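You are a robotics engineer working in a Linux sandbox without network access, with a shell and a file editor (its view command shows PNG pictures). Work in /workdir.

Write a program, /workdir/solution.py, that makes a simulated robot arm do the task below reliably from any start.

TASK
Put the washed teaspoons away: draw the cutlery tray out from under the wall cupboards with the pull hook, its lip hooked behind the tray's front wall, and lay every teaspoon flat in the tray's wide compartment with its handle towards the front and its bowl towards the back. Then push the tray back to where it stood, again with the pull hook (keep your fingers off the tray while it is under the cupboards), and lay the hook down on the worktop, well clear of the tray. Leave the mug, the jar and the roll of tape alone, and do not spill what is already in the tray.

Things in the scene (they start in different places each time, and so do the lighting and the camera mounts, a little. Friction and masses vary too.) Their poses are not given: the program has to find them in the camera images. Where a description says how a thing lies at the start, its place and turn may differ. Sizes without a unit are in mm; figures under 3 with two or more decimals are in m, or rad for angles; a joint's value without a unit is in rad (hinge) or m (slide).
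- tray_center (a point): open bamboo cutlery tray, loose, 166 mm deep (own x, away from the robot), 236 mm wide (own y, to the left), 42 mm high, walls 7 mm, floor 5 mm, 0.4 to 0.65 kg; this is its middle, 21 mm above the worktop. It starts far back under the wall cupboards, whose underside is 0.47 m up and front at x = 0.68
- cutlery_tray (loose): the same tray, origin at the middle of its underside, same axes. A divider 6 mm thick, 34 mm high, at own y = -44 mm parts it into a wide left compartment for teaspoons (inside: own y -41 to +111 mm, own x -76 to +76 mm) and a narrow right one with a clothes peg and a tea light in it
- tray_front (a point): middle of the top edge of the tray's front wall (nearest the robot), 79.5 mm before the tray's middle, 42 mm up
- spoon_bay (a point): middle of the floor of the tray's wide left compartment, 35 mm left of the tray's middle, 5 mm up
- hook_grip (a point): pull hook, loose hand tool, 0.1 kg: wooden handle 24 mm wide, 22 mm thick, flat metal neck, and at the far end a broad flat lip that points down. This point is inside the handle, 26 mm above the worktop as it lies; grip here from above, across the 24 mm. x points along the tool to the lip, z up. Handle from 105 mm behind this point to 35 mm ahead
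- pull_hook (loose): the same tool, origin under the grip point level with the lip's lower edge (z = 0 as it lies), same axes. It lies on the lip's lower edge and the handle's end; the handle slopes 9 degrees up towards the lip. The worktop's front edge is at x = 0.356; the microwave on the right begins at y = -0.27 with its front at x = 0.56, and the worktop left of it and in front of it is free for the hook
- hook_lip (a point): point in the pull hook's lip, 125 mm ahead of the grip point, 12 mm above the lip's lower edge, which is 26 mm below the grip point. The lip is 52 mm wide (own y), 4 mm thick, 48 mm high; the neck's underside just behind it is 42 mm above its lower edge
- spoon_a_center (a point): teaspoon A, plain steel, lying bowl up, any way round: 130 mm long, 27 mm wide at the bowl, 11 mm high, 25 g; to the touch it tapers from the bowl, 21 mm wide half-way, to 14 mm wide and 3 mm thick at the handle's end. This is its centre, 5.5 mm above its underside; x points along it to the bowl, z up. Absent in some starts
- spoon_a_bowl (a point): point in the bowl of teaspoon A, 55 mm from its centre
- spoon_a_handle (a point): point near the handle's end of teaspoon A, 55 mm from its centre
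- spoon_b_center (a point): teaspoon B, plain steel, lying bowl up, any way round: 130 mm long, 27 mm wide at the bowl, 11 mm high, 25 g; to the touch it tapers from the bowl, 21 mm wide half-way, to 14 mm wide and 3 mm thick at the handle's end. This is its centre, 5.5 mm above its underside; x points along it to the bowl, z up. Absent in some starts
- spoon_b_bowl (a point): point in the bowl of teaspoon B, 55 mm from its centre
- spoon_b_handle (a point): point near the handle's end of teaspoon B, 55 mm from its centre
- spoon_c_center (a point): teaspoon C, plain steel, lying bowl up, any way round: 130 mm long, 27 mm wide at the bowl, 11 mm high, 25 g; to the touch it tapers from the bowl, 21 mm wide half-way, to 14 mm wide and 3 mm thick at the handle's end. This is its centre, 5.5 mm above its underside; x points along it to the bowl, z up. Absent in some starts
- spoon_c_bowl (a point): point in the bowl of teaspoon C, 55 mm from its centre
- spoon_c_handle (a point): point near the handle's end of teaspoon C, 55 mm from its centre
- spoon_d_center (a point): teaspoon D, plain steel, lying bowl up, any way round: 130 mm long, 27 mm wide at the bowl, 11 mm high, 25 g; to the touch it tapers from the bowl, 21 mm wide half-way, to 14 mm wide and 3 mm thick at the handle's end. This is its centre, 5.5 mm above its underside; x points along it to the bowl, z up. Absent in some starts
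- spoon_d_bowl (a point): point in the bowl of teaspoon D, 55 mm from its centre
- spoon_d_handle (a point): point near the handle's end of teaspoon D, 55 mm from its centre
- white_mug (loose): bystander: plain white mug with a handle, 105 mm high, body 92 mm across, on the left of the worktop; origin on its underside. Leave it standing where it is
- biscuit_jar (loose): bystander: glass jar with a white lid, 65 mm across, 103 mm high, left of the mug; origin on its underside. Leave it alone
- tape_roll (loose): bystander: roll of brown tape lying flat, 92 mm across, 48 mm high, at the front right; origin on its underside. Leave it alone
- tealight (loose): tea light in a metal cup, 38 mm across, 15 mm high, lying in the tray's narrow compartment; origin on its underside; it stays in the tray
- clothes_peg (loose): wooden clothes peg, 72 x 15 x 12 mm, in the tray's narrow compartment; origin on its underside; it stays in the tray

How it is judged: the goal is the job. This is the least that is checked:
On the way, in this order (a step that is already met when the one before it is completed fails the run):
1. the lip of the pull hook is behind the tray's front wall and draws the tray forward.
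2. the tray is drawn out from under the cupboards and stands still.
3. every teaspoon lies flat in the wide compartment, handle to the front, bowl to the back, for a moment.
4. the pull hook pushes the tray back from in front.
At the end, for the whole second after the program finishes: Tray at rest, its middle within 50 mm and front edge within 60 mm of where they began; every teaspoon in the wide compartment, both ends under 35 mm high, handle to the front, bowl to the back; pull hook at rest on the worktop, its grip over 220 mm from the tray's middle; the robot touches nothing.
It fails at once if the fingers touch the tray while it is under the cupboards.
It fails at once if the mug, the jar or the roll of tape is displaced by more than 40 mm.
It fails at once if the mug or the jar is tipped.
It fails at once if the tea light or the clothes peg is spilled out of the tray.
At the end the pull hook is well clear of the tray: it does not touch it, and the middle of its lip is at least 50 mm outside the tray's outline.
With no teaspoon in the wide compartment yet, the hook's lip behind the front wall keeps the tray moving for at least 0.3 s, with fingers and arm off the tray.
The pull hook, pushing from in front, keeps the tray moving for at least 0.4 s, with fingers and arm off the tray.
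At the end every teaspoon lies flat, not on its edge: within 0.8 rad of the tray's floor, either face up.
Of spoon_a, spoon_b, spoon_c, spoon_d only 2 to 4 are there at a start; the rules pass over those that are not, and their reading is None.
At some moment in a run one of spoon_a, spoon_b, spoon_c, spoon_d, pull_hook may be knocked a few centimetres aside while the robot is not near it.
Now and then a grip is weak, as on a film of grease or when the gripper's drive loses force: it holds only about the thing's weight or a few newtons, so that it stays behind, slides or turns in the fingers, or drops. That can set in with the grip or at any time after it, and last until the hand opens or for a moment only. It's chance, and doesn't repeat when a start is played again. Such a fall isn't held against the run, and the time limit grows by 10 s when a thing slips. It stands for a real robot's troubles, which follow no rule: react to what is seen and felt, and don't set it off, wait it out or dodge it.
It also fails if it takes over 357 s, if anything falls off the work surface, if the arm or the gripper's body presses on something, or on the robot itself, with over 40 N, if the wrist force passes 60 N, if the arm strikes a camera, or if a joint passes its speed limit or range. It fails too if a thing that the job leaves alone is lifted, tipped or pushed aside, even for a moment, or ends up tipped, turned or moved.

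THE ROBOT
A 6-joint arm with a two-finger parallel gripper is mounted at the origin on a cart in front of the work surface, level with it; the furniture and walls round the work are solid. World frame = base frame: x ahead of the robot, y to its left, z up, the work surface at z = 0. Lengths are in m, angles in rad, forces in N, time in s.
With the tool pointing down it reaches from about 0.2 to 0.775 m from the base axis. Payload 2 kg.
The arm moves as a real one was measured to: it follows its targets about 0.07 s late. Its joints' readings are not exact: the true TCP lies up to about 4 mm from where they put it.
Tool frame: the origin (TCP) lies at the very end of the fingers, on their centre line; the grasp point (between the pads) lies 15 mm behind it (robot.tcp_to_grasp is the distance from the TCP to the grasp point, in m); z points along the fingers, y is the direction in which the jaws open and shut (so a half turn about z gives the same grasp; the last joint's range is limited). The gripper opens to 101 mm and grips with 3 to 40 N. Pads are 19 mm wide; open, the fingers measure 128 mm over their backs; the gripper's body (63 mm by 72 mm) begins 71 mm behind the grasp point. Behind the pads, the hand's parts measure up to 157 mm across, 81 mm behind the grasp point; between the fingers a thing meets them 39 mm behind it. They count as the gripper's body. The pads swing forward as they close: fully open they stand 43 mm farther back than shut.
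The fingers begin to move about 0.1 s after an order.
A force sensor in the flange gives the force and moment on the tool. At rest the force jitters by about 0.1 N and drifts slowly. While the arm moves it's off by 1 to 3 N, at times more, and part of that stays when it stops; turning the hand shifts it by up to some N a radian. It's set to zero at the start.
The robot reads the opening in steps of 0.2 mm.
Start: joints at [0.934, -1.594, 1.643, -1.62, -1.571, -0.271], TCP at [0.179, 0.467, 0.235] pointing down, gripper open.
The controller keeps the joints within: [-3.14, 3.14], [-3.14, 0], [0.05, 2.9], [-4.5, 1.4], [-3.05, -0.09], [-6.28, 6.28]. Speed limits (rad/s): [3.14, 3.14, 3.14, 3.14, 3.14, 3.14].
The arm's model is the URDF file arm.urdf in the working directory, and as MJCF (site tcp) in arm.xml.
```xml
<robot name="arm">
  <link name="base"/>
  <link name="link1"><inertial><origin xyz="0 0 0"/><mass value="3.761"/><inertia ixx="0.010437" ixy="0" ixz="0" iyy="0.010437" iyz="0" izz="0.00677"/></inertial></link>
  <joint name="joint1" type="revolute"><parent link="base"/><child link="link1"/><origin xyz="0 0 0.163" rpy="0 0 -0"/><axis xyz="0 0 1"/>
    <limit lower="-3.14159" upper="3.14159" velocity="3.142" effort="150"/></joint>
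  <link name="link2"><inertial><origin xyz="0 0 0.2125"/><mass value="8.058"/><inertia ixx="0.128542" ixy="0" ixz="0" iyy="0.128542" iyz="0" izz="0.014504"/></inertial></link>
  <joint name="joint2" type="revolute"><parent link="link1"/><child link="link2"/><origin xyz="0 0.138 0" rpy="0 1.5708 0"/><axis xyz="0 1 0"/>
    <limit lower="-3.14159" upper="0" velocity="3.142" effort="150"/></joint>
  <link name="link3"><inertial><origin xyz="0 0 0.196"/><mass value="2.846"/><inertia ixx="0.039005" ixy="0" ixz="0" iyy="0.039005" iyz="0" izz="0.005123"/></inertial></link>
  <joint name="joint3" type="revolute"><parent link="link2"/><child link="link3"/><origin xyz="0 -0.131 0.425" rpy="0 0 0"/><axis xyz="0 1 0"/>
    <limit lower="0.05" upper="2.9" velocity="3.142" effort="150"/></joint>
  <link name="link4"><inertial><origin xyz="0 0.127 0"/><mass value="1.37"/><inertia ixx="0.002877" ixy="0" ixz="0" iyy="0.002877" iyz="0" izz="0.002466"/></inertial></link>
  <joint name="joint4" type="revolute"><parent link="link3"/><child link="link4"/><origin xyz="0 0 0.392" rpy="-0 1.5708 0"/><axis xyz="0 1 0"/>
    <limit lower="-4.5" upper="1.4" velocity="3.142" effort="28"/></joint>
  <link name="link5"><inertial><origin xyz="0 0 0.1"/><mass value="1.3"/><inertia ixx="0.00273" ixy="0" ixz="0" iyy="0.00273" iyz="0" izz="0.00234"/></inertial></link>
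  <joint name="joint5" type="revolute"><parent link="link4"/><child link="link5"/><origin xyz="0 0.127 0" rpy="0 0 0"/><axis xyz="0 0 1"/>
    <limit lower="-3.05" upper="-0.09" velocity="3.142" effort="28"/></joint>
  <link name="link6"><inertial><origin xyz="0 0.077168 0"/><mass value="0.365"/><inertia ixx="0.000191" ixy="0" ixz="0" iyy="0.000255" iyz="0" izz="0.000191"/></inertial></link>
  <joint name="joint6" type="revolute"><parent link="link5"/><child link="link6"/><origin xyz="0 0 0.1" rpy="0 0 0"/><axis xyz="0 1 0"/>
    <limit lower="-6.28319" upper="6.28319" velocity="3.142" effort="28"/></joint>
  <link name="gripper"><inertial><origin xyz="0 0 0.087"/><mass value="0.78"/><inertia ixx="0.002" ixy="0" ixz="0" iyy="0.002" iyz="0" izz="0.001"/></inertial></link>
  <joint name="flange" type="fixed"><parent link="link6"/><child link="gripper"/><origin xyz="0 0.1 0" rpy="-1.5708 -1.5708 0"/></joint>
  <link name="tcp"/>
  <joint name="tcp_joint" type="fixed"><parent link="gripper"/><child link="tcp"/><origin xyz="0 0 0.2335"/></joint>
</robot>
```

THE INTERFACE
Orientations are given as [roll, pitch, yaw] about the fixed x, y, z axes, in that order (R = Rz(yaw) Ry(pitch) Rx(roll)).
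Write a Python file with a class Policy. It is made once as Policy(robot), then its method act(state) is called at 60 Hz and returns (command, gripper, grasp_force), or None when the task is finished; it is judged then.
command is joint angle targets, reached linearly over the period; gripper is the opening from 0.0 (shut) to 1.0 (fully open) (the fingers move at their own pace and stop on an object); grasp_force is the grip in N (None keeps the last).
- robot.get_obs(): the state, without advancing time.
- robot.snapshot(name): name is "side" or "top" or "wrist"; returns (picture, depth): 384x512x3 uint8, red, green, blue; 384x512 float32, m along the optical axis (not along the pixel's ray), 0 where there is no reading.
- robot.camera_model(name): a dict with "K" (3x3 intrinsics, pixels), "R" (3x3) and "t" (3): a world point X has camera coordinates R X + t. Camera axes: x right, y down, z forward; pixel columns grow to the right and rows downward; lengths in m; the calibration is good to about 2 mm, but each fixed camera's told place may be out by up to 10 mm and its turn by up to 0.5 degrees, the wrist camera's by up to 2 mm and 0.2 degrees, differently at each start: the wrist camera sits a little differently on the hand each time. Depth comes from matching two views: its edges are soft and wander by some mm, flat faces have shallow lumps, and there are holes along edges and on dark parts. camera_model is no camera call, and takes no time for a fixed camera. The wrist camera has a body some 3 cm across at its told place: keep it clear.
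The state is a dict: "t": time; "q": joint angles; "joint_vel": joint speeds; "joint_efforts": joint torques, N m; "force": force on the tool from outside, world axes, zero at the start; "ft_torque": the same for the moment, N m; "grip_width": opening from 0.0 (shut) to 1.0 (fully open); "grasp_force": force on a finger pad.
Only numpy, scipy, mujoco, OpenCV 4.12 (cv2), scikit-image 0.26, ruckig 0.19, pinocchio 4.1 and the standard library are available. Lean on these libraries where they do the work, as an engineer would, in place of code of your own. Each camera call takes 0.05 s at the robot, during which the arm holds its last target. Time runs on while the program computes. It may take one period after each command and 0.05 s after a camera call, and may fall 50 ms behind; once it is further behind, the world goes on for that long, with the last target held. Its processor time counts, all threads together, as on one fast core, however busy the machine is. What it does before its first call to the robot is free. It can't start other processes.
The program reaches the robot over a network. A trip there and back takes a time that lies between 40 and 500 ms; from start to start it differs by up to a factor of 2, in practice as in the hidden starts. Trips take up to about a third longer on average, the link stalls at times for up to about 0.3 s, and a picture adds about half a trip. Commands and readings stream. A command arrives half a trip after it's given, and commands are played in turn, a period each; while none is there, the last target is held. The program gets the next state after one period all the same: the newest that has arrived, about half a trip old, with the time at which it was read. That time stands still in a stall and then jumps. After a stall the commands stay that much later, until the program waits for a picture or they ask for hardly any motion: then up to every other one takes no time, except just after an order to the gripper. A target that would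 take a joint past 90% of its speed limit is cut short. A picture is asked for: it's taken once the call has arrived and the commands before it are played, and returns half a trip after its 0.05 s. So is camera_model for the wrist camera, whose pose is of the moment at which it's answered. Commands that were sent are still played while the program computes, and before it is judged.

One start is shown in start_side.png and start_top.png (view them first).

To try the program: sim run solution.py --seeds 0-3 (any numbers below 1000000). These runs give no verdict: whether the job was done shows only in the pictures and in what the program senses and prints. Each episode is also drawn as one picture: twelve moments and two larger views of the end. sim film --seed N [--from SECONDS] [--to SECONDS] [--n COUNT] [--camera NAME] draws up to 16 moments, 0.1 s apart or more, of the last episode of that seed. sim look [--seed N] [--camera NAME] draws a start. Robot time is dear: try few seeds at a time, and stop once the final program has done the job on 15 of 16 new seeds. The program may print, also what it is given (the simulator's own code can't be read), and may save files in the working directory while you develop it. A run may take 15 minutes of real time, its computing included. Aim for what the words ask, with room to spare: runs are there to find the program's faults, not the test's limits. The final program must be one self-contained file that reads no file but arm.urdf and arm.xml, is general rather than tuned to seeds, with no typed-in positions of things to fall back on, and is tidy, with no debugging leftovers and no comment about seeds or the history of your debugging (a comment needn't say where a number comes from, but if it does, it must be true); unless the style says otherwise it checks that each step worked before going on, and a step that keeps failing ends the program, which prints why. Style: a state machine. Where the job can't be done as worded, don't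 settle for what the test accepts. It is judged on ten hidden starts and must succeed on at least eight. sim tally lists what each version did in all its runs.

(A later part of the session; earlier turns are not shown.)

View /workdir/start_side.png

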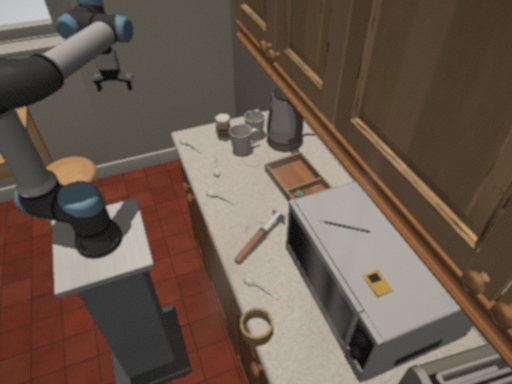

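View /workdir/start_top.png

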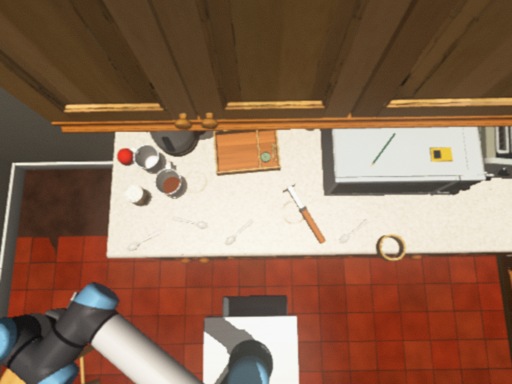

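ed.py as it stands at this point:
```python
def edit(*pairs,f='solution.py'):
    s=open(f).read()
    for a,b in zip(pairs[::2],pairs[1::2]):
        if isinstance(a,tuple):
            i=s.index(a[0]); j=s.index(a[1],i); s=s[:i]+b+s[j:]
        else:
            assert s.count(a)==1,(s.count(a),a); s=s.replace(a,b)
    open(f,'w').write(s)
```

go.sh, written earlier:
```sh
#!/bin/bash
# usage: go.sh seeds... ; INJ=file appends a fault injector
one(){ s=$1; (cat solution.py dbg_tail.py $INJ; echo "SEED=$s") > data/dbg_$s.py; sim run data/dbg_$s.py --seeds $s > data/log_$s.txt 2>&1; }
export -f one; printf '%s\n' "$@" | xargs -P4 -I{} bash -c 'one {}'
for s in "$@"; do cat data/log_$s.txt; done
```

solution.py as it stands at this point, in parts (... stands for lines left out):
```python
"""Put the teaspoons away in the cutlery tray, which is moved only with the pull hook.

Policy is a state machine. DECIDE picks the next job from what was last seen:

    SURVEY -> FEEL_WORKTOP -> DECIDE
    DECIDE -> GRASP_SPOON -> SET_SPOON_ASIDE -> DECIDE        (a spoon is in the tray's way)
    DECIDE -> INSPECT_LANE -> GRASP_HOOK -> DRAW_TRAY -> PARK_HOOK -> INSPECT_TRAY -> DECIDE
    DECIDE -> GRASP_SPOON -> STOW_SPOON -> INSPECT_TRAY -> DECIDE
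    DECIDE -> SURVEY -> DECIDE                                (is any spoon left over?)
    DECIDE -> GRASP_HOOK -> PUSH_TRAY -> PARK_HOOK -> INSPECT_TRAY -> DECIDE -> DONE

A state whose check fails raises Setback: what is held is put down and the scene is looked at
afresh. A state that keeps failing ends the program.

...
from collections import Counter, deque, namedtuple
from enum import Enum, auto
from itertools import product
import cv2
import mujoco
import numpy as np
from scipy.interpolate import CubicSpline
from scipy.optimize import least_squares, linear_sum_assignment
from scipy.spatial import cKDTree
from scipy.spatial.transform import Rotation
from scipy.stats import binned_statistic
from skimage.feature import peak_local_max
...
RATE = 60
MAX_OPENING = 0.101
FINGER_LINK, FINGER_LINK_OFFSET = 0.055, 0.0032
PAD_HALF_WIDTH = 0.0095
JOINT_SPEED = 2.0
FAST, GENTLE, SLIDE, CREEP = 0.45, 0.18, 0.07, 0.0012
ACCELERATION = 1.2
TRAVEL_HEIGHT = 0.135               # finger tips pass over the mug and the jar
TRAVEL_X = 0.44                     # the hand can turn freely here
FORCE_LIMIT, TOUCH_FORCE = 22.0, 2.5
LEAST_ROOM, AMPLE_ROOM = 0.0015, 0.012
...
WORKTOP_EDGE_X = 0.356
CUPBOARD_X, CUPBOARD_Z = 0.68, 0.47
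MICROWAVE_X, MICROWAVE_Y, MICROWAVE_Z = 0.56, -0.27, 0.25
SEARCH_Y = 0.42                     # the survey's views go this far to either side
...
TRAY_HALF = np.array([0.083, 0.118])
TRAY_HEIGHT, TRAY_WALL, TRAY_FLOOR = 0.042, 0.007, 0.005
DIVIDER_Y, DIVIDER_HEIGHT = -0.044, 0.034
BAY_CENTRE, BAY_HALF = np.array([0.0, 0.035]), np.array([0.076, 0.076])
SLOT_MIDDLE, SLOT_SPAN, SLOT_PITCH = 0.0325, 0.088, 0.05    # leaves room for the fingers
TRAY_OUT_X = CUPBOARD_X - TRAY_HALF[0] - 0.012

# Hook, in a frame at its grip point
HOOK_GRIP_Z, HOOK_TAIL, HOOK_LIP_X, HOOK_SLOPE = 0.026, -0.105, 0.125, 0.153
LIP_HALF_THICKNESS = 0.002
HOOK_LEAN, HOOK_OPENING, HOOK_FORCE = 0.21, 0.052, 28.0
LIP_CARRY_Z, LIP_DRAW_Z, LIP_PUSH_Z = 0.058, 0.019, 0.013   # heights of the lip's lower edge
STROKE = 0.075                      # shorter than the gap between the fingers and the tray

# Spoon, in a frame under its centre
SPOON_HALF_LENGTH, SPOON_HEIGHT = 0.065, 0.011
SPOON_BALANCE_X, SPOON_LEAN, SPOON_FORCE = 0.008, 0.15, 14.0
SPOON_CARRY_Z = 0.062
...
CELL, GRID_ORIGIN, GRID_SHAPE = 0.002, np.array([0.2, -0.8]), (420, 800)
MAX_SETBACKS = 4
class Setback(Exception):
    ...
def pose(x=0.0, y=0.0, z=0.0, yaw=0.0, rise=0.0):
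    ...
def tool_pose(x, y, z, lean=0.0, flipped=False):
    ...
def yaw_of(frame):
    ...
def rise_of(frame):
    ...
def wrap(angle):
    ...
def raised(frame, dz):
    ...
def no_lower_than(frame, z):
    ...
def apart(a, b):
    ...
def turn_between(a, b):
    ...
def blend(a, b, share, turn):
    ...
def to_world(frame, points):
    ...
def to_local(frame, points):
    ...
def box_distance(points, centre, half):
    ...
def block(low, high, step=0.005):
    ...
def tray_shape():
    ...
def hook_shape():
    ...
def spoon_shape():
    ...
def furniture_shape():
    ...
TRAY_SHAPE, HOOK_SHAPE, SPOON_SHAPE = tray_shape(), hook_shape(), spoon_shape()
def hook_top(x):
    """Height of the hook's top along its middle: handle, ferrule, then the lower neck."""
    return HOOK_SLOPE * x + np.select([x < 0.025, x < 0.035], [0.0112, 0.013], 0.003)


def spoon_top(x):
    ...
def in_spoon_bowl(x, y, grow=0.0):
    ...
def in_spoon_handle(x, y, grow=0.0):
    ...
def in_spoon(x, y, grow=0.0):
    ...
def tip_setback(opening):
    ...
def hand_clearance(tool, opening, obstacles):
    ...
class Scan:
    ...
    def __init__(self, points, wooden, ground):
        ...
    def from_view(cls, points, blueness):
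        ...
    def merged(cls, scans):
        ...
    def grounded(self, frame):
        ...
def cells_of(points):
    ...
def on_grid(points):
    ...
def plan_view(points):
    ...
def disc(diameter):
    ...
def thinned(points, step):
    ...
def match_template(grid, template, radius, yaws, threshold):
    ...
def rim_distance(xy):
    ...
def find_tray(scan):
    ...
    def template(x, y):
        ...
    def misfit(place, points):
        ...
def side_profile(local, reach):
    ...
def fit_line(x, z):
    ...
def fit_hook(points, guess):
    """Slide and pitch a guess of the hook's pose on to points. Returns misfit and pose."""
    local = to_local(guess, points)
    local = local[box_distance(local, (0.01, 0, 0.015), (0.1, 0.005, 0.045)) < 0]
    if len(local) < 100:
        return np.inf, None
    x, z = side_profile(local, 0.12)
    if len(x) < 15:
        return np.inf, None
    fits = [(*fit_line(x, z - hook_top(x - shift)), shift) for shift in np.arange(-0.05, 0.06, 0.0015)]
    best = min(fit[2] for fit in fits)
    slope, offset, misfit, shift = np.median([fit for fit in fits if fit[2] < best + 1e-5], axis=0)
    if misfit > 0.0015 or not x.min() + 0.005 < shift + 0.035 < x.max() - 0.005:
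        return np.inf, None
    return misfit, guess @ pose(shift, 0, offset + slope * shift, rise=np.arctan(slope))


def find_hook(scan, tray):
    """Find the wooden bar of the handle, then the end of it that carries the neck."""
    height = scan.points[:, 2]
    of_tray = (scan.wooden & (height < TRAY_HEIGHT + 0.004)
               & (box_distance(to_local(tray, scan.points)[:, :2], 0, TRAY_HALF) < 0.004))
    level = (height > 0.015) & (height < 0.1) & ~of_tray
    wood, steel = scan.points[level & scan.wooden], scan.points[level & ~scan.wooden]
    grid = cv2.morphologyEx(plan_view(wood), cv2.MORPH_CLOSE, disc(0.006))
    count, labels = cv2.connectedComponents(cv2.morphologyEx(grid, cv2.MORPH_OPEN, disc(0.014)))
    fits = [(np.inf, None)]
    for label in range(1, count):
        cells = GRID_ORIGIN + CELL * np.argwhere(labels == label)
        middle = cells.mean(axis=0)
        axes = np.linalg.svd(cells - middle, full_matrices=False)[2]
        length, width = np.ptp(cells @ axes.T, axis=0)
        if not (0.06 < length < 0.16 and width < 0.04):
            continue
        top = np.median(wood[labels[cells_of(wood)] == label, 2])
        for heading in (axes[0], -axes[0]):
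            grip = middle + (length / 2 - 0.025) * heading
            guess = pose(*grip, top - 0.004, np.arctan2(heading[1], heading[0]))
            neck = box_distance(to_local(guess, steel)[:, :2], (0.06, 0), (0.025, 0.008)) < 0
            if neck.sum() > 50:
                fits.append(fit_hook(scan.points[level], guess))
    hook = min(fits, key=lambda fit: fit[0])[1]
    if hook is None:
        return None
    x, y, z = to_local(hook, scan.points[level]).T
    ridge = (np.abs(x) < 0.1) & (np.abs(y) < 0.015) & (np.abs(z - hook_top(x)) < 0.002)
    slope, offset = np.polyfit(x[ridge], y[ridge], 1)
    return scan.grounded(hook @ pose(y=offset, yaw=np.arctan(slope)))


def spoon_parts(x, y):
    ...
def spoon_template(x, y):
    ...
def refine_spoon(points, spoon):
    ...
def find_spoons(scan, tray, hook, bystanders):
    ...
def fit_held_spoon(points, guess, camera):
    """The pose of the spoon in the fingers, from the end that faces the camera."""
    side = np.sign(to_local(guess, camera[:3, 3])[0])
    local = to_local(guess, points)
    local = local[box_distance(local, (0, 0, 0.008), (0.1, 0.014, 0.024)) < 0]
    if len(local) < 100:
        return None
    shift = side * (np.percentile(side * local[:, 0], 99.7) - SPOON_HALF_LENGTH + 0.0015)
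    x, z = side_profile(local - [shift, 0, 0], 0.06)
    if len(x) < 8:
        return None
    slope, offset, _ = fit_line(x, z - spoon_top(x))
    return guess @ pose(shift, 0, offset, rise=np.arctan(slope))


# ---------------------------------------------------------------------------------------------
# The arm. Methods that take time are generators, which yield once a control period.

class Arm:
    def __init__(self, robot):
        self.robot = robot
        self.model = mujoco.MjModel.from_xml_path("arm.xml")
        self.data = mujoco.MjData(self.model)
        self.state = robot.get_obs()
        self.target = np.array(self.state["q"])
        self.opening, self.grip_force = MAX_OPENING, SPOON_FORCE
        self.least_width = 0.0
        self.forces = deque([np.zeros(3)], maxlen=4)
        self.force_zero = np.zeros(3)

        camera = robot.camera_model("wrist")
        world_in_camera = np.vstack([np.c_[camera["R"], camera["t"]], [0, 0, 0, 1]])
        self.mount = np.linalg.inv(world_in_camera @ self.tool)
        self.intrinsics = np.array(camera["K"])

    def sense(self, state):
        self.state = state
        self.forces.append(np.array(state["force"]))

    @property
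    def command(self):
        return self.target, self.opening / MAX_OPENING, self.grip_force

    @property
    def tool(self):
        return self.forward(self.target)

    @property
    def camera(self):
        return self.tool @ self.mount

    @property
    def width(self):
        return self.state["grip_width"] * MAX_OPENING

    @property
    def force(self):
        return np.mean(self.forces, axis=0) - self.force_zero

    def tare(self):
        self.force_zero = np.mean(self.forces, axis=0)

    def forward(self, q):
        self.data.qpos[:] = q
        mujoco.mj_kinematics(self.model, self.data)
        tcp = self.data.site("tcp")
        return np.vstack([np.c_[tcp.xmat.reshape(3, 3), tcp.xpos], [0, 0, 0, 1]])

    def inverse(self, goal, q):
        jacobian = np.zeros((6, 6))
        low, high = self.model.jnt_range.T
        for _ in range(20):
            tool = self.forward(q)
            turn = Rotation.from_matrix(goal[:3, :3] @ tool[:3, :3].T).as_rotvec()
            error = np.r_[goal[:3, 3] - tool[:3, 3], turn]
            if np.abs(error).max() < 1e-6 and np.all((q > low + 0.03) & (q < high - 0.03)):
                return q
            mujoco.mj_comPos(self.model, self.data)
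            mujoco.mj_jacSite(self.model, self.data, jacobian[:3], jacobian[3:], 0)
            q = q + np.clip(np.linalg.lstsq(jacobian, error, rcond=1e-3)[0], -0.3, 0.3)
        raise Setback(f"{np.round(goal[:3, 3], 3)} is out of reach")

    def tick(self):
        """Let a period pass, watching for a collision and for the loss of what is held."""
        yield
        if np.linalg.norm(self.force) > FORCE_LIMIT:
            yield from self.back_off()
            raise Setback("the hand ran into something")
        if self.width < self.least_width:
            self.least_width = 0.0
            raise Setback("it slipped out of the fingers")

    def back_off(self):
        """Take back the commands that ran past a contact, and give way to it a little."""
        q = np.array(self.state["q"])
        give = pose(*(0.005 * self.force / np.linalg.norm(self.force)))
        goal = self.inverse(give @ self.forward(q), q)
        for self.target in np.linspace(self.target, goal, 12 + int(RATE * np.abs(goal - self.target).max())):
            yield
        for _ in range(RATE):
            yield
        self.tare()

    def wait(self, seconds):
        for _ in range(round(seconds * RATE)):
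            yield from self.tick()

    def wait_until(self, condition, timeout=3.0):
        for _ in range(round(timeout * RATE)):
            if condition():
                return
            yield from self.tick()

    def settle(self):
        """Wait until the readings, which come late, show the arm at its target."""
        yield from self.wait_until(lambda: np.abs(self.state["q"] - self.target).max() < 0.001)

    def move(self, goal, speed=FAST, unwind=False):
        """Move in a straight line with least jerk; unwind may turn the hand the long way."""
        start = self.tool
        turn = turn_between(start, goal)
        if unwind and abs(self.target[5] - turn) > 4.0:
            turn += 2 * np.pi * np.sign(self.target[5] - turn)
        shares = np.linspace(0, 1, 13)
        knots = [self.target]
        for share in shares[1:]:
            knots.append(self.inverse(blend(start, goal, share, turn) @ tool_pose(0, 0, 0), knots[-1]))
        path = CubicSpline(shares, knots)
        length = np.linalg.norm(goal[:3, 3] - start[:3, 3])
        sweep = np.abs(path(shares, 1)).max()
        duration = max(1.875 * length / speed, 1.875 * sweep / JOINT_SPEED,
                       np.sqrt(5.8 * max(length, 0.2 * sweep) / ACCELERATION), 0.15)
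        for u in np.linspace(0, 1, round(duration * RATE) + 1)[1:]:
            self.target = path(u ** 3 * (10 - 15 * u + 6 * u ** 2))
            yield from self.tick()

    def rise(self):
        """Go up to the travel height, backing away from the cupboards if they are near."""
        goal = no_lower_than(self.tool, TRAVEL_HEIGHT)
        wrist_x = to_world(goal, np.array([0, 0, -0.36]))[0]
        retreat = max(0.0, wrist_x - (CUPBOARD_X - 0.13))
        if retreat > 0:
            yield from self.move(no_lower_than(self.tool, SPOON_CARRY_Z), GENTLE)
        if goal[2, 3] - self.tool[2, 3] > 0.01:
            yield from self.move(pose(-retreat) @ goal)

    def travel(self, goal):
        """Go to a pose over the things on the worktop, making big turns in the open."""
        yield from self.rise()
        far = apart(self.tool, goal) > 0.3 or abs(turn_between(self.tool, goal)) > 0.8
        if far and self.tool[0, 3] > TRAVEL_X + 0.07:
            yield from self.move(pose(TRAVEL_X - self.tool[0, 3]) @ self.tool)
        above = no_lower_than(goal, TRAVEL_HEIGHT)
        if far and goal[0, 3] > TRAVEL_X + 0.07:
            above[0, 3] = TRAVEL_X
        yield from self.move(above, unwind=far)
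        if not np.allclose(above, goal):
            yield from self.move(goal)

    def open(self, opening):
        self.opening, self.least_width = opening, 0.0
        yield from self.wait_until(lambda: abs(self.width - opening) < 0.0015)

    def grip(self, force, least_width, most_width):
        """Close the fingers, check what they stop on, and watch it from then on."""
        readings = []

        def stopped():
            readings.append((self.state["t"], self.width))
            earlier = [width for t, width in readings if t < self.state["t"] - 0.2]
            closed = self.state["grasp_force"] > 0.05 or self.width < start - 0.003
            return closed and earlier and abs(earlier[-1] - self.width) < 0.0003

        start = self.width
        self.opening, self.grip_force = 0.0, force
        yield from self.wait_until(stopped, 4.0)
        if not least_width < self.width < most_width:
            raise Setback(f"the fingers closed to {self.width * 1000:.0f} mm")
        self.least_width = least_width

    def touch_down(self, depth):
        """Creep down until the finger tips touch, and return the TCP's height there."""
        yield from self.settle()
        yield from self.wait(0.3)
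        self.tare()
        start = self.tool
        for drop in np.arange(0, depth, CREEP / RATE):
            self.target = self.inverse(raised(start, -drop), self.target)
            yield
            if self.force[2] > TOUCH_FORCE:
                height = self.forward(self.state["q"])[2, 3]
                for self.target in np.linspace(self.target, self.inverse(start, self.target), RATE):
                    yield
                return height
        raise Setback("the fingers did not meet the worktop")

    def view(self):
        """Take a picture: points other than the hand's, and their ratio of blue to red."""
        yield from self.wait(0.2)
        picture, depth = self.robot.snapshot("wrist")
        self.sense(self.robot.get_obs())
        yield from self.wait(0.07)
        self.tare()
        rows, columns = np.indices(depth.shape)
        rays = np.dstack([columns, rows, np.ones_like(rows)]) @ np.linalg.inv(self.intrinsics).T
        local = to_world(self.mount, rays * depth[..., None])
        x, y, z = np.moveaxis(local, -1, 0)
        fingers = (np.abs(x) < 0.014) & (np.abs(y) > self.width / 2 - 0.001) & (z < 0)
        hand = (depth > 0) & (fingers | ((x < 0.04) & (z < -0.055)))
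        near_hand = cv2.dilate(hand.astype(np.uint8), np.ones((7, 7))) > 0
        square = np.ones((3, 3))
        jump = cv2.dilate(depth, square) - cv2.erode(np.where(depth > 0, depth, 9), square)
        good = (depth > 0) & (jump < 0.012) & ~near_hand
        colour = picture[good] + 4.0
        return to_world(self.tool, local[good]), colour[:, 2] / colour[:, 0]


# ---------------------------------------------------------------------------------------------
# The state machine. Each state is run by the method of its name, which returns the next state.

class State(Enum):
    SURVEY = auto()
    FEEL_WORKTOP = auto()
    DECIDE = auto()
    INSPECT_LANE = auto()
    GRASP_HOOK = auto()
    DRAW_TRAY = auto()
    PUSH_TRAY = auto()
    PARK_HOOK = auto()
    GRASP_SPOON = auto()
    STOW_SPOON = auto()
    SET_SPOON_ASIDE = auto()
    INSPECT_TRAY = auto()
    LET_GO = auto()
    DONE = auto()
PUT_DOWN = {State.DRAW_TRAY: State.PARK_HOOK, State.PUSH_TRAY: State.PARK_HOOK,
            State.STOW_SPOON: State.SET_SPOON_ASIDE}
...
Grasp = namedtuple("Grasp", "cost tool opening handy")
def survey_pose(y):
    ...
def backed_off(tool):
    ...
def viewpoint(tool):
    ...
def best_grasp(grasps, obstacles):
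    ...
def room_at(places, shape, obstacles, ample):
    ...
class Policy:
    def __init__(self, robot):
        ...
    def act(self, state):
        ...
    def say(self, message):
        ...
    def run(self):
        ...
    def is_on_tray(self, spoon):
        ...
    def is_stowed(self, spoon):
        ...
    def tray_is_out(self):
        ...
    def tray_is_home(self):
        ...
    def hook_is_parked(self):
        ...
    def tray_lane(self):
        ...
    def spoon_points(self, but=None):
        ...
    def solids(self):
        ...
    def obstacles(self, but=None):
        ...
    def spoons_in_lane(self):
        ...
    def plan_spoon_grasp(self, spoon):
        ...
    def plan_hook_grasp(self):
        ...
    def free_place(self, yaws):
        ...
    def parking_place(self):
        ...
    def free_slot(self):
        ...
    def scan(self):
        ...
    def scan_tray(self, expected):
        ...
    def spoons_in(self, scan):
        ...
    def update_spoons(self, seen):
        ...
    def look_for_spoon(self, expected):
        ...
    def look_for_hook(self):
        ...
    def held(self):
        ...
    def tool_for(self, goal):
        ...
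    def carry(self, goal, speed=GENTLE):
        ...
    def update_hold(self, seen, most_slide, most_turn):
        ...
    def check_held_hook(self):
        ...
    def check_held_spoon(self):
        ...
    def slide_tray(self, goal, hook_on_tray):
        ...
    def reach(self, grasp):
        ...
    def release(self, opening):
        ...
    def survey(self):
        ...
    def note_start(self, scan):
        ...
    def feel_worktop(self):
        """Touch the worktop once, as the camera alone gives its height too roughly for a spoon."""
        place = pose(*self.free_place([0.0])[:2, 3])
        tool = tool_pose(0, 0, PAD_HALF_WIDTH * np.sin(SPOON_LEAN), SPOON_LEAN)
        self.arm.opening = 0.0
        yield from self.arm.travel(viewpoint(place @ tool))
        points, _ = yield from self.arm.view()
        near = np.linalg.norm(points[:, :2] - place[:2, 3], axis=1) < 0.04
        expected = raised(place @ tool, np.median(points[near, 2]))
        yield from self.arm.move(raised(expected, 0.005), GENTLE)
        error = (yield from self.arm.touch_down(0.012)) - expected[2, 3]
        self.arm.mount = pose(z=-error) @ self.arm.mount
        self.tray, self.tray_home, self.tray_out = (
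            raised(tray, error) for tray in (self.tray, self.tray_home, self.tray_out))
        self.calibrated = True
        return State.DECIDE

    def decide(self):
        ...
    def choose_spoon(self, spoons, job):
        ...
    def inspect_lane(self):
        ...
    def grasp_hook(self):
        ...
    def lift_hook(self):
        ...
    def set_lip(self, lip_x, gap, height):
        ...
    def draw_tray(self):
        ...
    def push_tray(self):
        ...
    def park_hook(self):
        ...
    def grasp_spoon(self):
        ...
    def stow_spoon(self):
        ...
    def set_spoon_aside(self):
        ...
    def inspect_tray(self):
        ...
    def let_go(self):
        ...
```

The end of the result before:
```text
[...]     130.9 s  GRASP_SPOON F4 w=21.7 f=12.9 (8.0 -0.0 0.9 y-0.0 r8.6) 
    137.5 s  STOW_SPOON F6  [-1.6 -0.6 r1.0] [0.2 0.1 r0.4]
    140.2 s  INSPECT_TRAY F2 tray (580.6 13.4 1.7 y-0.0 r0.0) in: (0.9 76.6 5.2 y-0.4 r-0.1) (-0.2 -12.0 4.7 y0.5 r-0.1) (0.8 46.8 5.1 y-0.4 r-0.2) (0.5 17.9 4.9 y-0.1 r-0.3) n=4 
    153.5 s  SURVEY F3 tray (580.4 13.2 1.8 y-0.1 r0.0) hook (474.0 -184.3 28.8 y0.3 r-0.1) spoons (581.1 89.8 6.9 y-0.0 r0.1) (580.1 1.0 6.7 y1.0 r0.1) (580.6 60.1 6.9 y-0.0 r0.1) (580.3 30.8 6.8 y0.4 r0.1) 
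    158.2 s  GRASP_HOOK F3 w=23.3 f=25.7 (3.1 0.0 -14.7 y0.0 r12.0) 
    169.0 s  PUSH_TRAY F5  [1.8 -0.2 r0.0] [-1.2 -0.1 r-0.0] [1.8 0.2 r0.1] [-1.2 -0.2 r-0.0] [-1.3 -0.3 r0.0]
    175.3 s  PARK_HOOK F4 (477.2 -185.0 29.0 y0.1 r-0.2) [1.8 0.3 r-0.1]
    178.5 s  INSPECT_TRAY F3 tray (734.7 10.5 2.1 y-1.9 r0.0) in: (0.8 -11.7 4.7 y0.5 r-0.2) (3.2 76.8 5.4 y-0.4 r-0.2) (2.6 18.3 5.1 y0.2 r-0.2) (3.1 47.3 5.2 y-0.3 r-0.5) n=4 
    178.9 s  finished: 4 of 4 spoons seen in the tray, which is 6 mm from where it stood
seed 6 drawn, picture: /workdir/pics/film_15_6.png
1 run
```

```bash
cd /workdir; python - <<'E'
from ed import edit
edit("[x < 0.025, x < 0.035], [0.0112, 0.013, ]" if 0 else "[x < 0.025, x < 0.035], [0.0112, 0.013], 0.003)","[x < FERRULE[0], x < FERRULE[1]], [0.011, 0.0128], 0.0028)",
"shift + 0.035 <","shift + FERRULE[1] <","(length / 2 - 0.025)","(length / 2 - FERRULE[0])",
"LIP_HALF_THICKNESS = 0.002\n","FERRULE = 0.029, 0.039              # the dark band between the handle and the neck\nLIP_HALF_THICKNESS = 0.002\n",
"raised(expected, 0.005)","raised(expected, 0.007)","touch_down(0.012)","touch_down(0.015)")
E
cat > inj.py <<'E'

FAULTS={
 7:[('DRAW_TRAY',1,7.5,.9),('STOW_SPOON',1,3.3,.4),('PUSH_TRAY',1,2.5,.5)],
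 8:[('DRAW_TRAY',1,3.4,.5),('STOW_SPOON',1,2.0,.4),('STOW_SPOON',3,4.3,.4),('PUSH_TRAY',1,7.5,.9)],
 9:[('DRAW_TRAY',1,0,1.),('PARK_HOOK',1,1.5,.5),('STOW_SPOON',2,3.6,.4),('STOW_SPOON',1,0,1)],
 10:[('DRAW_TRAY',1,2.0,.5),('STOW_SPOON',1,3.0,.4),('STOW_SPOON',3,3.45,.4),('PUSH_TRAY',1,3.8,.5)],
}
_c=Counter(); _last=[None,0]
def inject(s,r):
    if _last[0]!=(s.cur,s.t0): _last[0]=(s.cur,s.t0); _c[s.cur]+=1; _last[1]=s.arm.width
    for st,n,d,T in FAULTS.get(SEED,[]):
        if st==s.cur and n==_c[st] and d<=s.arm.state['t']-s.t0<d+T: return r[0],(_last[1]+.005)/.101,r[2]
    return r
E
INJ=inj.py ./go.sh 7 8 9 10
```

```text
seed 7: ran (301.77 s, 8.27 s of it while the program computed)
  peaks (forces smoothed over 0.04 s; joint_speed as a share of its limit): {'wrist_N': 6.08, 'joint_speed': 0.62}
  printed:
     18.8 s  SURVEY F7 tray (773.8 4.2 2.6 y-4.3 r0.0) hook (529.0 -146.4 29.2 y13.0 r-0.2) spoons (471.8 -363.9 1.9 y10.5 r0.0) (507.0 401.8 2.9 y-158.1 r0.0) (434.0 156.2 2.0 y67.9 r0.0) (451.2 3.4 1.8 y-15.2 r0.0) 
     32.3 s  FEEL_WORKTOP F7 1.1 
     37.2 s  GRASP_SPOON F7 w=21.5 f=12.6 (8.0 -0.0 0.9 y-0.0 r8.6) 
     44.5 s  SET_SPOON_ASIDE F5  
     47.3 s  INSPECT_LANE F3  
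     51.4 s  GRASP_HOOK F3 w=23.3 f=25.6 (3.1 -0.0 -14.7 y-0.0 r12.0) 
     60.4 s  DRAW_TRAY failed: it slid 30 mm and turned 1 degrees in the fingers
     66.7 s  PARK_HOOK F6 (478.1 -183.8 28.5 y0.6 r-0.2) [-0.5 0.2 r-0.0] [-0.5 -0.1 r0.0] [2.5 0.4 r-0.0] [29.5 -15.2 r0.8] [-0.5 -0.7 r-0.9]
     69.1 s  INSPECT_TRAY F2 tray (676.6 7.8 1.4 y-1.9 r0.0) in:  n=4 
     70.9 s  INSPECT_LANE F3  
     75.1 s  GRASP_HOOK F4 w=23.3 f=25.4 (3.1 -0.0 -14.7 y0.0 r12.0) 
     83.6 s  DRAW_TRAY F3  [-0.5 0.1 r-0.1] [-0.5 -0.0 r0.0] [2.5 0.4 r-0.0] [-0.5 -0.1 r0.0]
     90.0 s  PARK_HOOK F4 (475.4 -184.7 28.3 y0.0 r-0.2) [-0.5 -0.1 r-0.0]
     92.4 s  INSPECT_TRAY F3 tray (584.1 11.7 1.4 y-0.1 r0.0) in:  n=4 
     98.4 s  GRASP_SPOON F7 w=21.5 f=12.5 (8.0 0.0 0.9 y0.0 r8.6) 
    102.5 s  STOW_SPOON failed: it slipped out of the fingers
    103.5 s  LET_GO F4  [-0.7 -0.1 r0.9]
    118.2 s  SURVEY F4 tray (584.0 11.7 1.5 y-0.0 r0.0) hook (473.3 -183.6 28.1 y0.1 r-0.1) spoons (471.9 -363.9 0.7 y10.0 r0.0) (506.9 401.5 1.9 y-158.6 r0.0) (385.9 133.6 0.9 y73.5 r0.0) (436.5 1.9 1.3 y0.5 r0.0) 
    122.8 s  GRASP_SPOON F6 w=21.5 f=12.7 (8.0 -0.0 0.9 y-0.0 r8.6) 
    128.4 s  STOW_SPOON F5  [-1.6 -0.1 r0.8] [0.9 0.2 r0.3]
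    131.1 s  INSPECT_TRAY F3 tray (584.1 11.5 1.4 y-0.0 r0.0) in: (0.0 -10.4 4.8 y-0.2 r-0.2) n=4 
    136.4 s  GRASP_SPOON F6 w=21.5 f=12.6 (8.0 0.0 0.9 y0.0 r8.6) 
    143.2 s  STOW_SPOON F4  [-1.1 0.0 r1.1] [-0.1 -0.1 r-0.3]
    146.0 s  INSPECT_TRAY F3 tray (584.2 11.6 1.4 y-0.0 r0.0) in: (1.4 77.7 5.0 y0.4 r-0.3) (-0.2 -10.4 4.8 y-0.2 r0.2) n=4 
    151.9 s  GRASP_SPOON F5 w=20.4 f=13.0 (8.0 -0.0 3.2 y-0.0 r22.9) 
    153.2 s  STOW_SPOON failed: it slid 33 mm and turned -7 degrees in the fingers
    161.2 s  SET_SPOON_ASIDE F5  [33.5 -1.7 r-7.4]
    165.4 s  GRASP_SPOON F7 w=21.5 f=12.4 (8.0 0.0 0.9 y0.0 r8.6) 
    172.3 s  STOW_SPOON F5  [-0.6 -0.0 r0.8] [0.4 0.0 r0.2]
    175.2 s  INSPECT_TRAY F4 tray (584.0 11.4 1.4 y-0.1 r0.0) in: (1.4 77.8 5.1 y0.4 r0.1) (0.7 18.7 5.0 y-0.4 r-0.0) (-0.1 -10.3 4.8 y-0.2 r-0.1) n=4 
    181.0 s  GRASP_SPOON F4 w=22.2 f=12.1 (8.0 0.0 0.9 y-180.0 r-8.6) 
    190.0 s  STOW_SPOON F6  [-6.0 -0.5 r0.8] [-0.3 0.2 r0.2]
    197.3 s  INSPECT_TRAY F5 tray (584.0 11.7 1.4 y0.0 r0.0) in: (1.5 77.4 5.2 y0.2 r-0.3) (0.4 -10.2 4.8 y0.2 r-0.1) (0.5 47.8 5.1 y0.2 r-0.2) (0.8 18.7 5.1 y-0.3 r-0.1) n=4 
    211.0 s  SURVEY F3 tray (584.0 11.6 1.4 y0.0 r0.0) hook (474.9 -183.7 28.3 y0.1 r-0.2) spoons (585.2 89.0 6.5 y0.8 r0.0) (584.0 1.2 6.3 y0.7 r-0.1) (584.3 59.1 6.6 y0.5 r0.1) (584.4 30.1 6.4 y0.3 r0.0) 
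    215.7 s  GRASP_HOOK F4 w=23.3 f=25.4 (3.1 0.0 -14.7 y-0.0 r12.0) 
    219.0 s  PUSH_TRAY failed: it is not seen where it was gripped
    219.3 s  PARK_HOOK failed: it slipped out of the fingers
    220.3 s  LET_GO F2  [2.5 0.5 r-0.1]
    234.3 s  SURVEY failed: the hook is not to be seen lying upright
    237.4 s  LET_GO F0  
    250.7 s  SURVEY failed: the hook is not to be seen lying upright
    253.9 s  LET_GO F0  
    267.3 s  SURVEY failed: the hook is not to be seen lying upright
    270.5 s  LET_GO F0  
    283.8 s  SURVEY failed: the hook is not to be seen lying upright
    286.9 s  LET_GO F1  
    300.2 s  SURVEY failed: the hook is not to be seen lying upright
    300.2 s  giving up, as SURVEY keeps failing
seed 7 drawn, picture: /workdir/pics/film_20_7.png
1 run
seed 8: ran (179.74 s, 6.01 s of it while the program computed)
  peaks (forces smoothed over 0.04 s; joint_speed as a share of its limit): {'wrist_N': 7.74, 'joint_speed': 0.61}
  printed:
     18.0 s  SURVEY F6 tray (742.3 -7.5 4.2 y3.3 r0.0) hook (485.9 -166.0 30.5 y-3.3 r-0.2) spoons (413.6 366.3 4.4 y94.0 r0.0) (481.9 -396.6 3.9 y61.1 r0.0) (511.0 237.3 4.1 y-100.5 r0.0) 
     32.6 s  FEEL_WORKTOP F7 2.7 
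     34.9 s  INSPECT_LANE F3  
     38.7 s  GRASP_HOOK F4 w=23.3 f=25.7 (3.1 0.0 -14.7 y0.0 r12.0) 
     48.7 s  DRAW_TRAY F6  [-0.5 -0.7 r0.0] [1.0 0.1 r-0.0] [11.5 -16.3 r1.2] [-0.5 -0.2 r-0.2] [-0.5 -0.0 r-0.0]
     54.8 s  PARK_HOOK F3 (475.4 -194.6 28.2 y1.4 r-0.1) [1.0 0.2 r-0.1]
     57.0 s  INSPECT_TRAY F3 tray (586.3 -11.5 1.7 y1.0 r0.0) in:  n=3 
     64.5 s  GRASP_SPOON F8 w=21.5 f=12.7 (8.0 -0.0 0.9 y0.0 r8.6) 
     67.3 s  STOW_SPOON failed: it slipped out of the fingers
     67.8 s  LET_GO F3  [-0.9 -1.1 r0.9]
     80.3 s  SURVEY F9 tray (586.6 -11.7 1.7 y1.0 r0.0) hook (476.8 -193.0 28.5 y1.5 r-0.2) spoons (414.4 365.8 1.8 y94.2 r0.0) (482.5 -397.2 1.2 y60.7 r0.0) (436.0 240.4 1.5 y-98.2 r0.0) 
     87.4 s  GRASP_SPOON F8 w=21.5 f=12.8 (8.0 -0.0 0.9 y-0.0 r8.6) 
     95.2 s  STOW_SPOON F12  [-1.7 -0.7 r1.2] [0.5 -0.3 r-0.6]
     97.7 s  INSPECT_TRAY F2 tray (586.4 -11.5 1.7 y1.1 r0.0) in: (0.2 -11.1 4.8 y-0.4 r-0.2) n=3 
    103.5 s  GRASP_SPOON F9 w=21.7 f=12.5 (8.0 0.0 0.9 y-180.0 r-8.6) 
    108.8 s  STOW_SPOON failed: it slipped out of the fingers
    109.8 s  LET_GO F5  [-2.3 -0.9 r0.8]
    125.2 s  SURVEY F9 tray (586.5 -11.7 1.7 y1.1 r0.0) hook (475.8 -192.9 28.5 y1.5 r-0.2) spoons (581.3 67.2 6.8 y-1.2 r0.2) (414.6 366.0 1.8 y93.8 r0.0) (586.0 -23.1 6.6 y1.3 r0.0) 
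    130.9 s  GRASP_SPOON F8 w=21.5 f=12.7 (8.0 -0.0 0.9 y-0.0 r8.6) 
    137.7 s  STOW_SPOON F8  [-1.2 -0.8 r1.3] [0.4 -0.1 r-0.1]
    140.2 s  INSPECT_TRAY F2 tray (586.5 -11.8 1.7 y1.1 r0.0) in: (0.8 -10.8 4.7 y-0.3 r-0.3) (-2.5 79.2 5.1 y-2.5 r-0.2) (0.2 33.1 5.2 y0.1 r0.1) n=3 
    154.1 s  SURVEY F3 tray (586.4 -11.7 1.7 y1.1 r0.0) hook (477.0 -192.9 28.6 y1.4 r-0.2) spoons (581.5 67.0 6.8 y-1.0 r-0.1) (586.0 -23.2 6.6 y1.3 r0.0) (585.5 20.7 6.7 y1.8 r-0.0) 
    158.7 s  GRASP_HOOK F3 w=23.3 f=25.7 (3.1 -0.0 -14.7 y0.0 r12.0) 
    169.4 s  PUSH_TRAY F5  [2.5 -0.4 r-0.2] [-0.5 0.0 r-0.0] [-0.5 -0.1 r0.1] [-3.5 -12.6 r-0.0] [-0.5 -0.5 r-0.4]
    175.4 s  PARK_HOOK F3 (476.3 -195.2 28.3 y-0.8 r-0.0) [-0.5 -0.1 r0.2]
    177.9 s  INSPECT_TRAY F3 tray (741.2 -7.0 2.0 y3.0 r0.0) in: (-1.5 79.2 5.3 y-2.6 r0.1) (2.4 33.1 5.0 y-0.1 r-0.4) (2.0 -10.9 4.8 y-0.5 r-0.4) n=3 
    178.3 s  finished: 3 of 3 spoons seen in the tray, which is 1 mm from where it stood
seed 8 drawn, picture: /workdir/pics/film_21_8.png
1 run
seed 9: ran (205.27 s, 6.71 s of it while the program computed)
  peaks (forces smoothed over 0.04 s; joint_speed as a share of its limit): {'wrist_N': 8.54, 'joint_speed': 0.62}
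  printed:
     18.2 s  SURVEY F4 tray (740.4 -47.3 0.5 y3.2 r0.0) hook (497.6 -130.7 26.9 y21.1 r-0.2) spoons (480.3 -361.6 -0.4 y-44.0 r0.0) (458.7 380.3 0.0 y142.9 r0.0) (457.6 249.1 -0.5 y-34.8 r0.0) 
     28.5 s  FEEL_WORKTOP F7 -1.3 
     30.9 s  INSPECT_LANE F3  
     34.9 s  GRASP_HOOK F4 w=23.3 f=25.6 (3.1 0.0 -14.7 y-0.0 r12.0) 
     36.0 s  DRAW_TRAY failed: it is not seen where it was gripped
     36.2 s  PARK_HOOK failed: it slipped out of the fingers
     37.2 s  LET_GO F1  
     51.5 s  SURVEY F3 tray (739.6 -47.4 1.5 y3.3 r0.0) hook (438.2 -77.0 28.1 y30.9 r-0.1) spoons (458.1 380.2 1.3 y142.5 r0.0) (479.4 -362.0 0.6 y-43.3 r0.0) (457.0 248.7 0.7 y-35.1 r0.0) 
     53.8 s  INSPECT_LANE F3  
     58.0 s  GRASP_HOOK F4 w=23.3 f=25.4 (3.1 -0.0 -14.7 y0.0 r12.0) 
     67.9 s  DRAW_TRAY F4  [-0.5 1.4 r0.1] [2.5 0.3 r0.0] [-0.5 -0.0 r-0.0] [-0.5 -0.1 r0.0] [-0.5 -0.0 r-0.0]
     73.9 s  PARK_HOOK F8 (477.6 -211.3 28.7 y0.4 r-0.1) [-0.5 -0.1 r0.0]
     76.1 s  INSPECT_TRAY F2 tray (585.9 -51.1 1.1 y0.3 r0.0) in:  n=3 
     81.7 s  GRASP_SPOON F5 w=21.5 f=12.8 (8.0 0.0 0.9 y-0.0 r8.6) 
     83.0 s  STOW_SPOON failed: it is not seen where it was gripped
     83.3 s  SET_SPOON_ASIDE failed: it slipped out of the fingers
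     83.8 s  LET_GO F3  
     96.0 s  SURVEY F3 tray (585.8 -51.3 1.1 y0.3 r0.0) hook (477.5 -210.5 28.1 y0.1 r-0.2) spoons (457.7 380.4 1.2 y142.4 r0.0) (479.1 -361.5 0.7 y-43.2 r0.0) (456.3 247.5 0.7 y-36.2 r0.0) 
    102.0 s  GRASP_SPOON F10 w=20.4 f=12.4 (8.0 0.0 0.9 y0.0 r8.6) 
    106.7 s  STOW_SPOON failed: it slipped out of the fingers
    107.7 s  LET_GO F2  [1.3 1.1 r1.2]
    122.7 s  SURVEY F3 tray (585.9 -51.4 1.1 y0.3 r0.0) hook (478.7 -210.5 28.3 y0.1 r-0.2) spoons (581.7 -51.8 6.1 y-5.7 r0.1) (458.3 379.9 1.3 y142.7 r0.0) (478.9 -361.5 0.6 y-43.4 r0.0) 
    130.3 s  GRASP_SPOON F6 w=21.7 f=13.1 (8.0 -0.0 0.9 y180.0 r-8.6) 
    142.4 s  STOW_SPOON F10  [-2.6 0.9 r0.7] [-0.1 0.0 r0.2]
    150.1 s  INSPECT_TRAY F5 tray (585.9 -51.2 1.0 y0.3 r0.0) in: (3.0 76.1 5.2 y1.2 r-0.4) (-4.0 -0.6 4.9 y-6.5 r-0.3) n=3 
    156.0 s  GRASP_SPOON F6 w=21.5 f=12.7 (8.0 -0.0 0.9 y-0.0 r8.6) 
    162.9 s  STOW_SPOON F6  [-1.5 1.0 r1.0] [0.2 0.0 r0.0]
    165.8 s  INSPECT_TRAY F3 tray (586.0 -51.3 1.0 y0.2 r0.0) in: (2.7 76.3 5.3 y1.2 r-0.2) (-4.2 -0.6 4.9 y-6.3 r0.2) (1.8 32.6 5.3 y-0.4 r-0.3) n=3 
    180.0 s  SURVEY F7 tray (586.1 -51.5 1.2 y0.3 r0.0) hook (477.9 -210.6 28.2 y0.2 r-0.3) spoons (581.5 -51.8 6.2 y-5.7 r0.1) (586.9 -19.1 6.3 y0.6 r0.0) (587.7 24.5 6.4 y2.4 r-0.0) 
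    184.6 s  GRASP_HOOK F3 w=23.5 f=19.2 (3.1 -0.0 -14.7 y-0.0 r12.0) 
    195.1 s  PUSH_TRAY F3  [-0.5 -0.3 r-2.8] [-0.5 0.0 r0.1] [-0.5 -0.1 r0.0] [-0.5 -0.1 r0.1] [2.5 0.4 r0.0]
    200.9 s  PARK_HOOK F9 (476.2 -211.3 28.5 y0.1 r-0.1) [-0.5 -0.1 r-0.2]
    203.4 s  INSPECT_TRAY F2 tray (742.1 -46.9 1.4 y3.3 r0.0) in: (4.5 76.3 5.6 y1.2 r0.0) (-2.7 -0.6 4.9 y-6.3 r-0.2) (3.5 32.7 5.4 y-0.4 r-0.3) n=3 
    203.8 s  finished: 3 of 3 spoons seen in the tray, which is 2 mm from where it stood
seed 9 drawn, picture: /workdir/pics/film_19_9.png
1 run
seed 10: stopped at 220.27 s: the force at the wrist passed 60 N (220.27 s, 8.27 s of it while the program computed)
  peaks (forces smoothed over 0.04 s; joint_speed as a share of its limit): {'wrist_N': 60.14, 'joint_speed': 0.62}
  printed:
     18.4 s  SURVEY F5 tray (775.1 -43.9 -0.1 y-5.3 r0.0) hook (490.3 -141.5 26.2 y17.1 r-0.2) spoons (489.5 -371.9 -1.0 y22.1 r0.0) (441.0 398.8 0.1 y-179.9 r0.0) (482.6 -34.7 -1.2 y-46.5 r0.0) 
     29.8 s  FEEL_WORKTOP F7 -1.5 
     35.9 s  GRASP_SPOON F3 w=21.5 f=12.7 (8.0 -0.0 0.9 y0.0 r8.6) 
     44.0 s  SET_SPOON_ASIDE F4  
     46.5 s  INSPECT_LANE F3  
     50.5 s  GRASP_HOOK F4 w=23.3 f=25.2 (3.1 0.0 -14.7 y-0.0 r12.0) 
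     53.1 s  DRAW_TRAY failed: it is not seen where it was gripped
     53.3 s  PARK_HOOK failed: it slipped out of the fingers
     54.3 s  LET_GO F2  [-0.5 0.8 r-0.1]
     69.8 s  SURVEY F3 tray (774.1 -44.0 1.0 y-5.2 r0.0) hook (590.6 -26.1 30.6 y-9.5 r1.1) spoons (440.0 398.7 1.6 y179.9 r0.0) (489.3 -371.7 0.1 y21.8 r0.0) (407.8 3.8 0.3 y92.1 r0.0) 
     72.2 s  INSPECT_LANE F2  
     75.9 s  GRASP_HOOK F5 w=23.3 f=25.7 (3.1 0.0 -14.7 y0.0 r12.0) 
     86.0 s  DRAW_TRAY F4  [-0.5 0.7 r0.0] [2.5 -1.7 r-4.3] [-3.5 -0.4 r-0.1] [2.5 0.4 r-0.0] [-0.5 -0.1 r0.0]
     91.9 s  PARK_HOOK F3 (477.2 -203.3 28.3 y0.1 r-0.1) [-0.5 -0.1 r0.0]
     94.1 s  INSPECT_TRAY F2 tray (585.0 -34.6 0.9 y0.1 r0.0) in:  n=3 
    100.0 s  GRASP_SPOON F7 w=21.5 f=12.8 (8.0 -0.0 0.9 y-0.0 r8.6) 
    103.8 s  STOW_SPOON failed: it slipped out of the fingers
    104.8 s  LET_GO F7  [-2.1 0.6 r0.9]
    118.7 s  SURVEY F5 tray (585.0 -34.5 1.0 y0.1 r0.0) hook (478.1 -202.6 27.8 y0.2 r-0.2) spoons (489.1 -371.8 0.2 y21.5 r0.0) (439.3 398.7 1.6 y-180.0 r0.0) (438.2 -44.6 0.6 y2.2 r0.0) 
    123.0 s  GRASP_SPOON F5 w=21.5 f=12.7 (8.0 0.0 0.9 y0.0 r8.6) 
    128.5 s  STOW_SPOON F4  [-1.7 0.6 r1.1] [0.2 -0.1 r-0.1]
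    131.1 s  INSPECT_TRAY F3 tray (585.0 -34.7 0.9 y0.0 r0.0) in: (0.7 -9.7 5.0 y0.9 r-0.3) n=3 
    138.2 s  GRASP_SPOON F4 w=20.2 f=14.1 (8.0 0.0 0.9 y-180.0 r-8.6) 
    142.5 s  STOW_SPOON failed: it slipped out of the fingers
    143.6 s  LET_GO F2  [2.6 0.7 r0.2]
    158.7 s  SURVEY F3 tray (585.1 -34.7 1.0 y0.1 r0.0) hook (478.7 -202.6 27.9 y0.2 r-0.1) spoons (585.8 -44.2 5.9 y1.4 r0.1) (439.4 398.7 1.5 y-179.9 r0.0) (432.9 39.7 0.9 y3.9 r0.0) 
    163.0 s  GRASP_SPOON F5 w=21.5 f=12.6 (8.0 -0.0 0.9 y0.0 r8.6) 
    168.6 s  STOW_SPOON F4  [-1.6 0.6 r0.7] [0.4 -0.1 r0.1]
    171.4 s  INSPECT_TRAY F4 tray (585.0 -34.6 0.9 y0.0 r0.0) in: (0.6 -9.7 4.9 y0.9 r-0.2) (2.0 78.6 5.5 y1.6 r-0.2) n=3 
    180.3 s  GRASP_SPOON F6 w=21.5 f=12.9 (8.0 0.0 0.9 y0.0 r8.6) 
    189.8 s  STOW_SPOON F4  [-2.7 0.5 r0.8] [0.2 -0.0 r-0.2]
    192.4 s  INSPECT_TRAY F2 tray (585.0 -34.7 0.9 y0.1 r0.0) in: (0.5 -9.6 5.0 y0.9 r-0.0) (0.8 34.5 5.3 y1.4 r0.2) (1.8 78.7 5.3 y1.5 r-0.2) n=3 
    206.4 s  SURVEY F5 tray (585.1 -34.5 1.0 y0.1 r0.0) hook (478.1 -202.8 27.9 y0.2 r-0.1) spoons (585.7 -44.2 5.9 y1.4 r0.2) (586.0 43.5 6.3 y2.4 r-0.0) (585.6 -0.5 6.2 y2.3 r0.1) 
    211.0 s  GRASP_HOOK F4 w=23.3 f=25.3 (3.1 0.0 -14.7 y0.0 r12.0) 
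    216.9 s  PUSH_TRAY failed: the hand ran into something
    219.3 s  PARK_HOOK failed: it slid -27 mm and turned 7 degrees in the fingers
seed 10 drawn, picture: /workdir/pics/film_22_10.png
1 run
```

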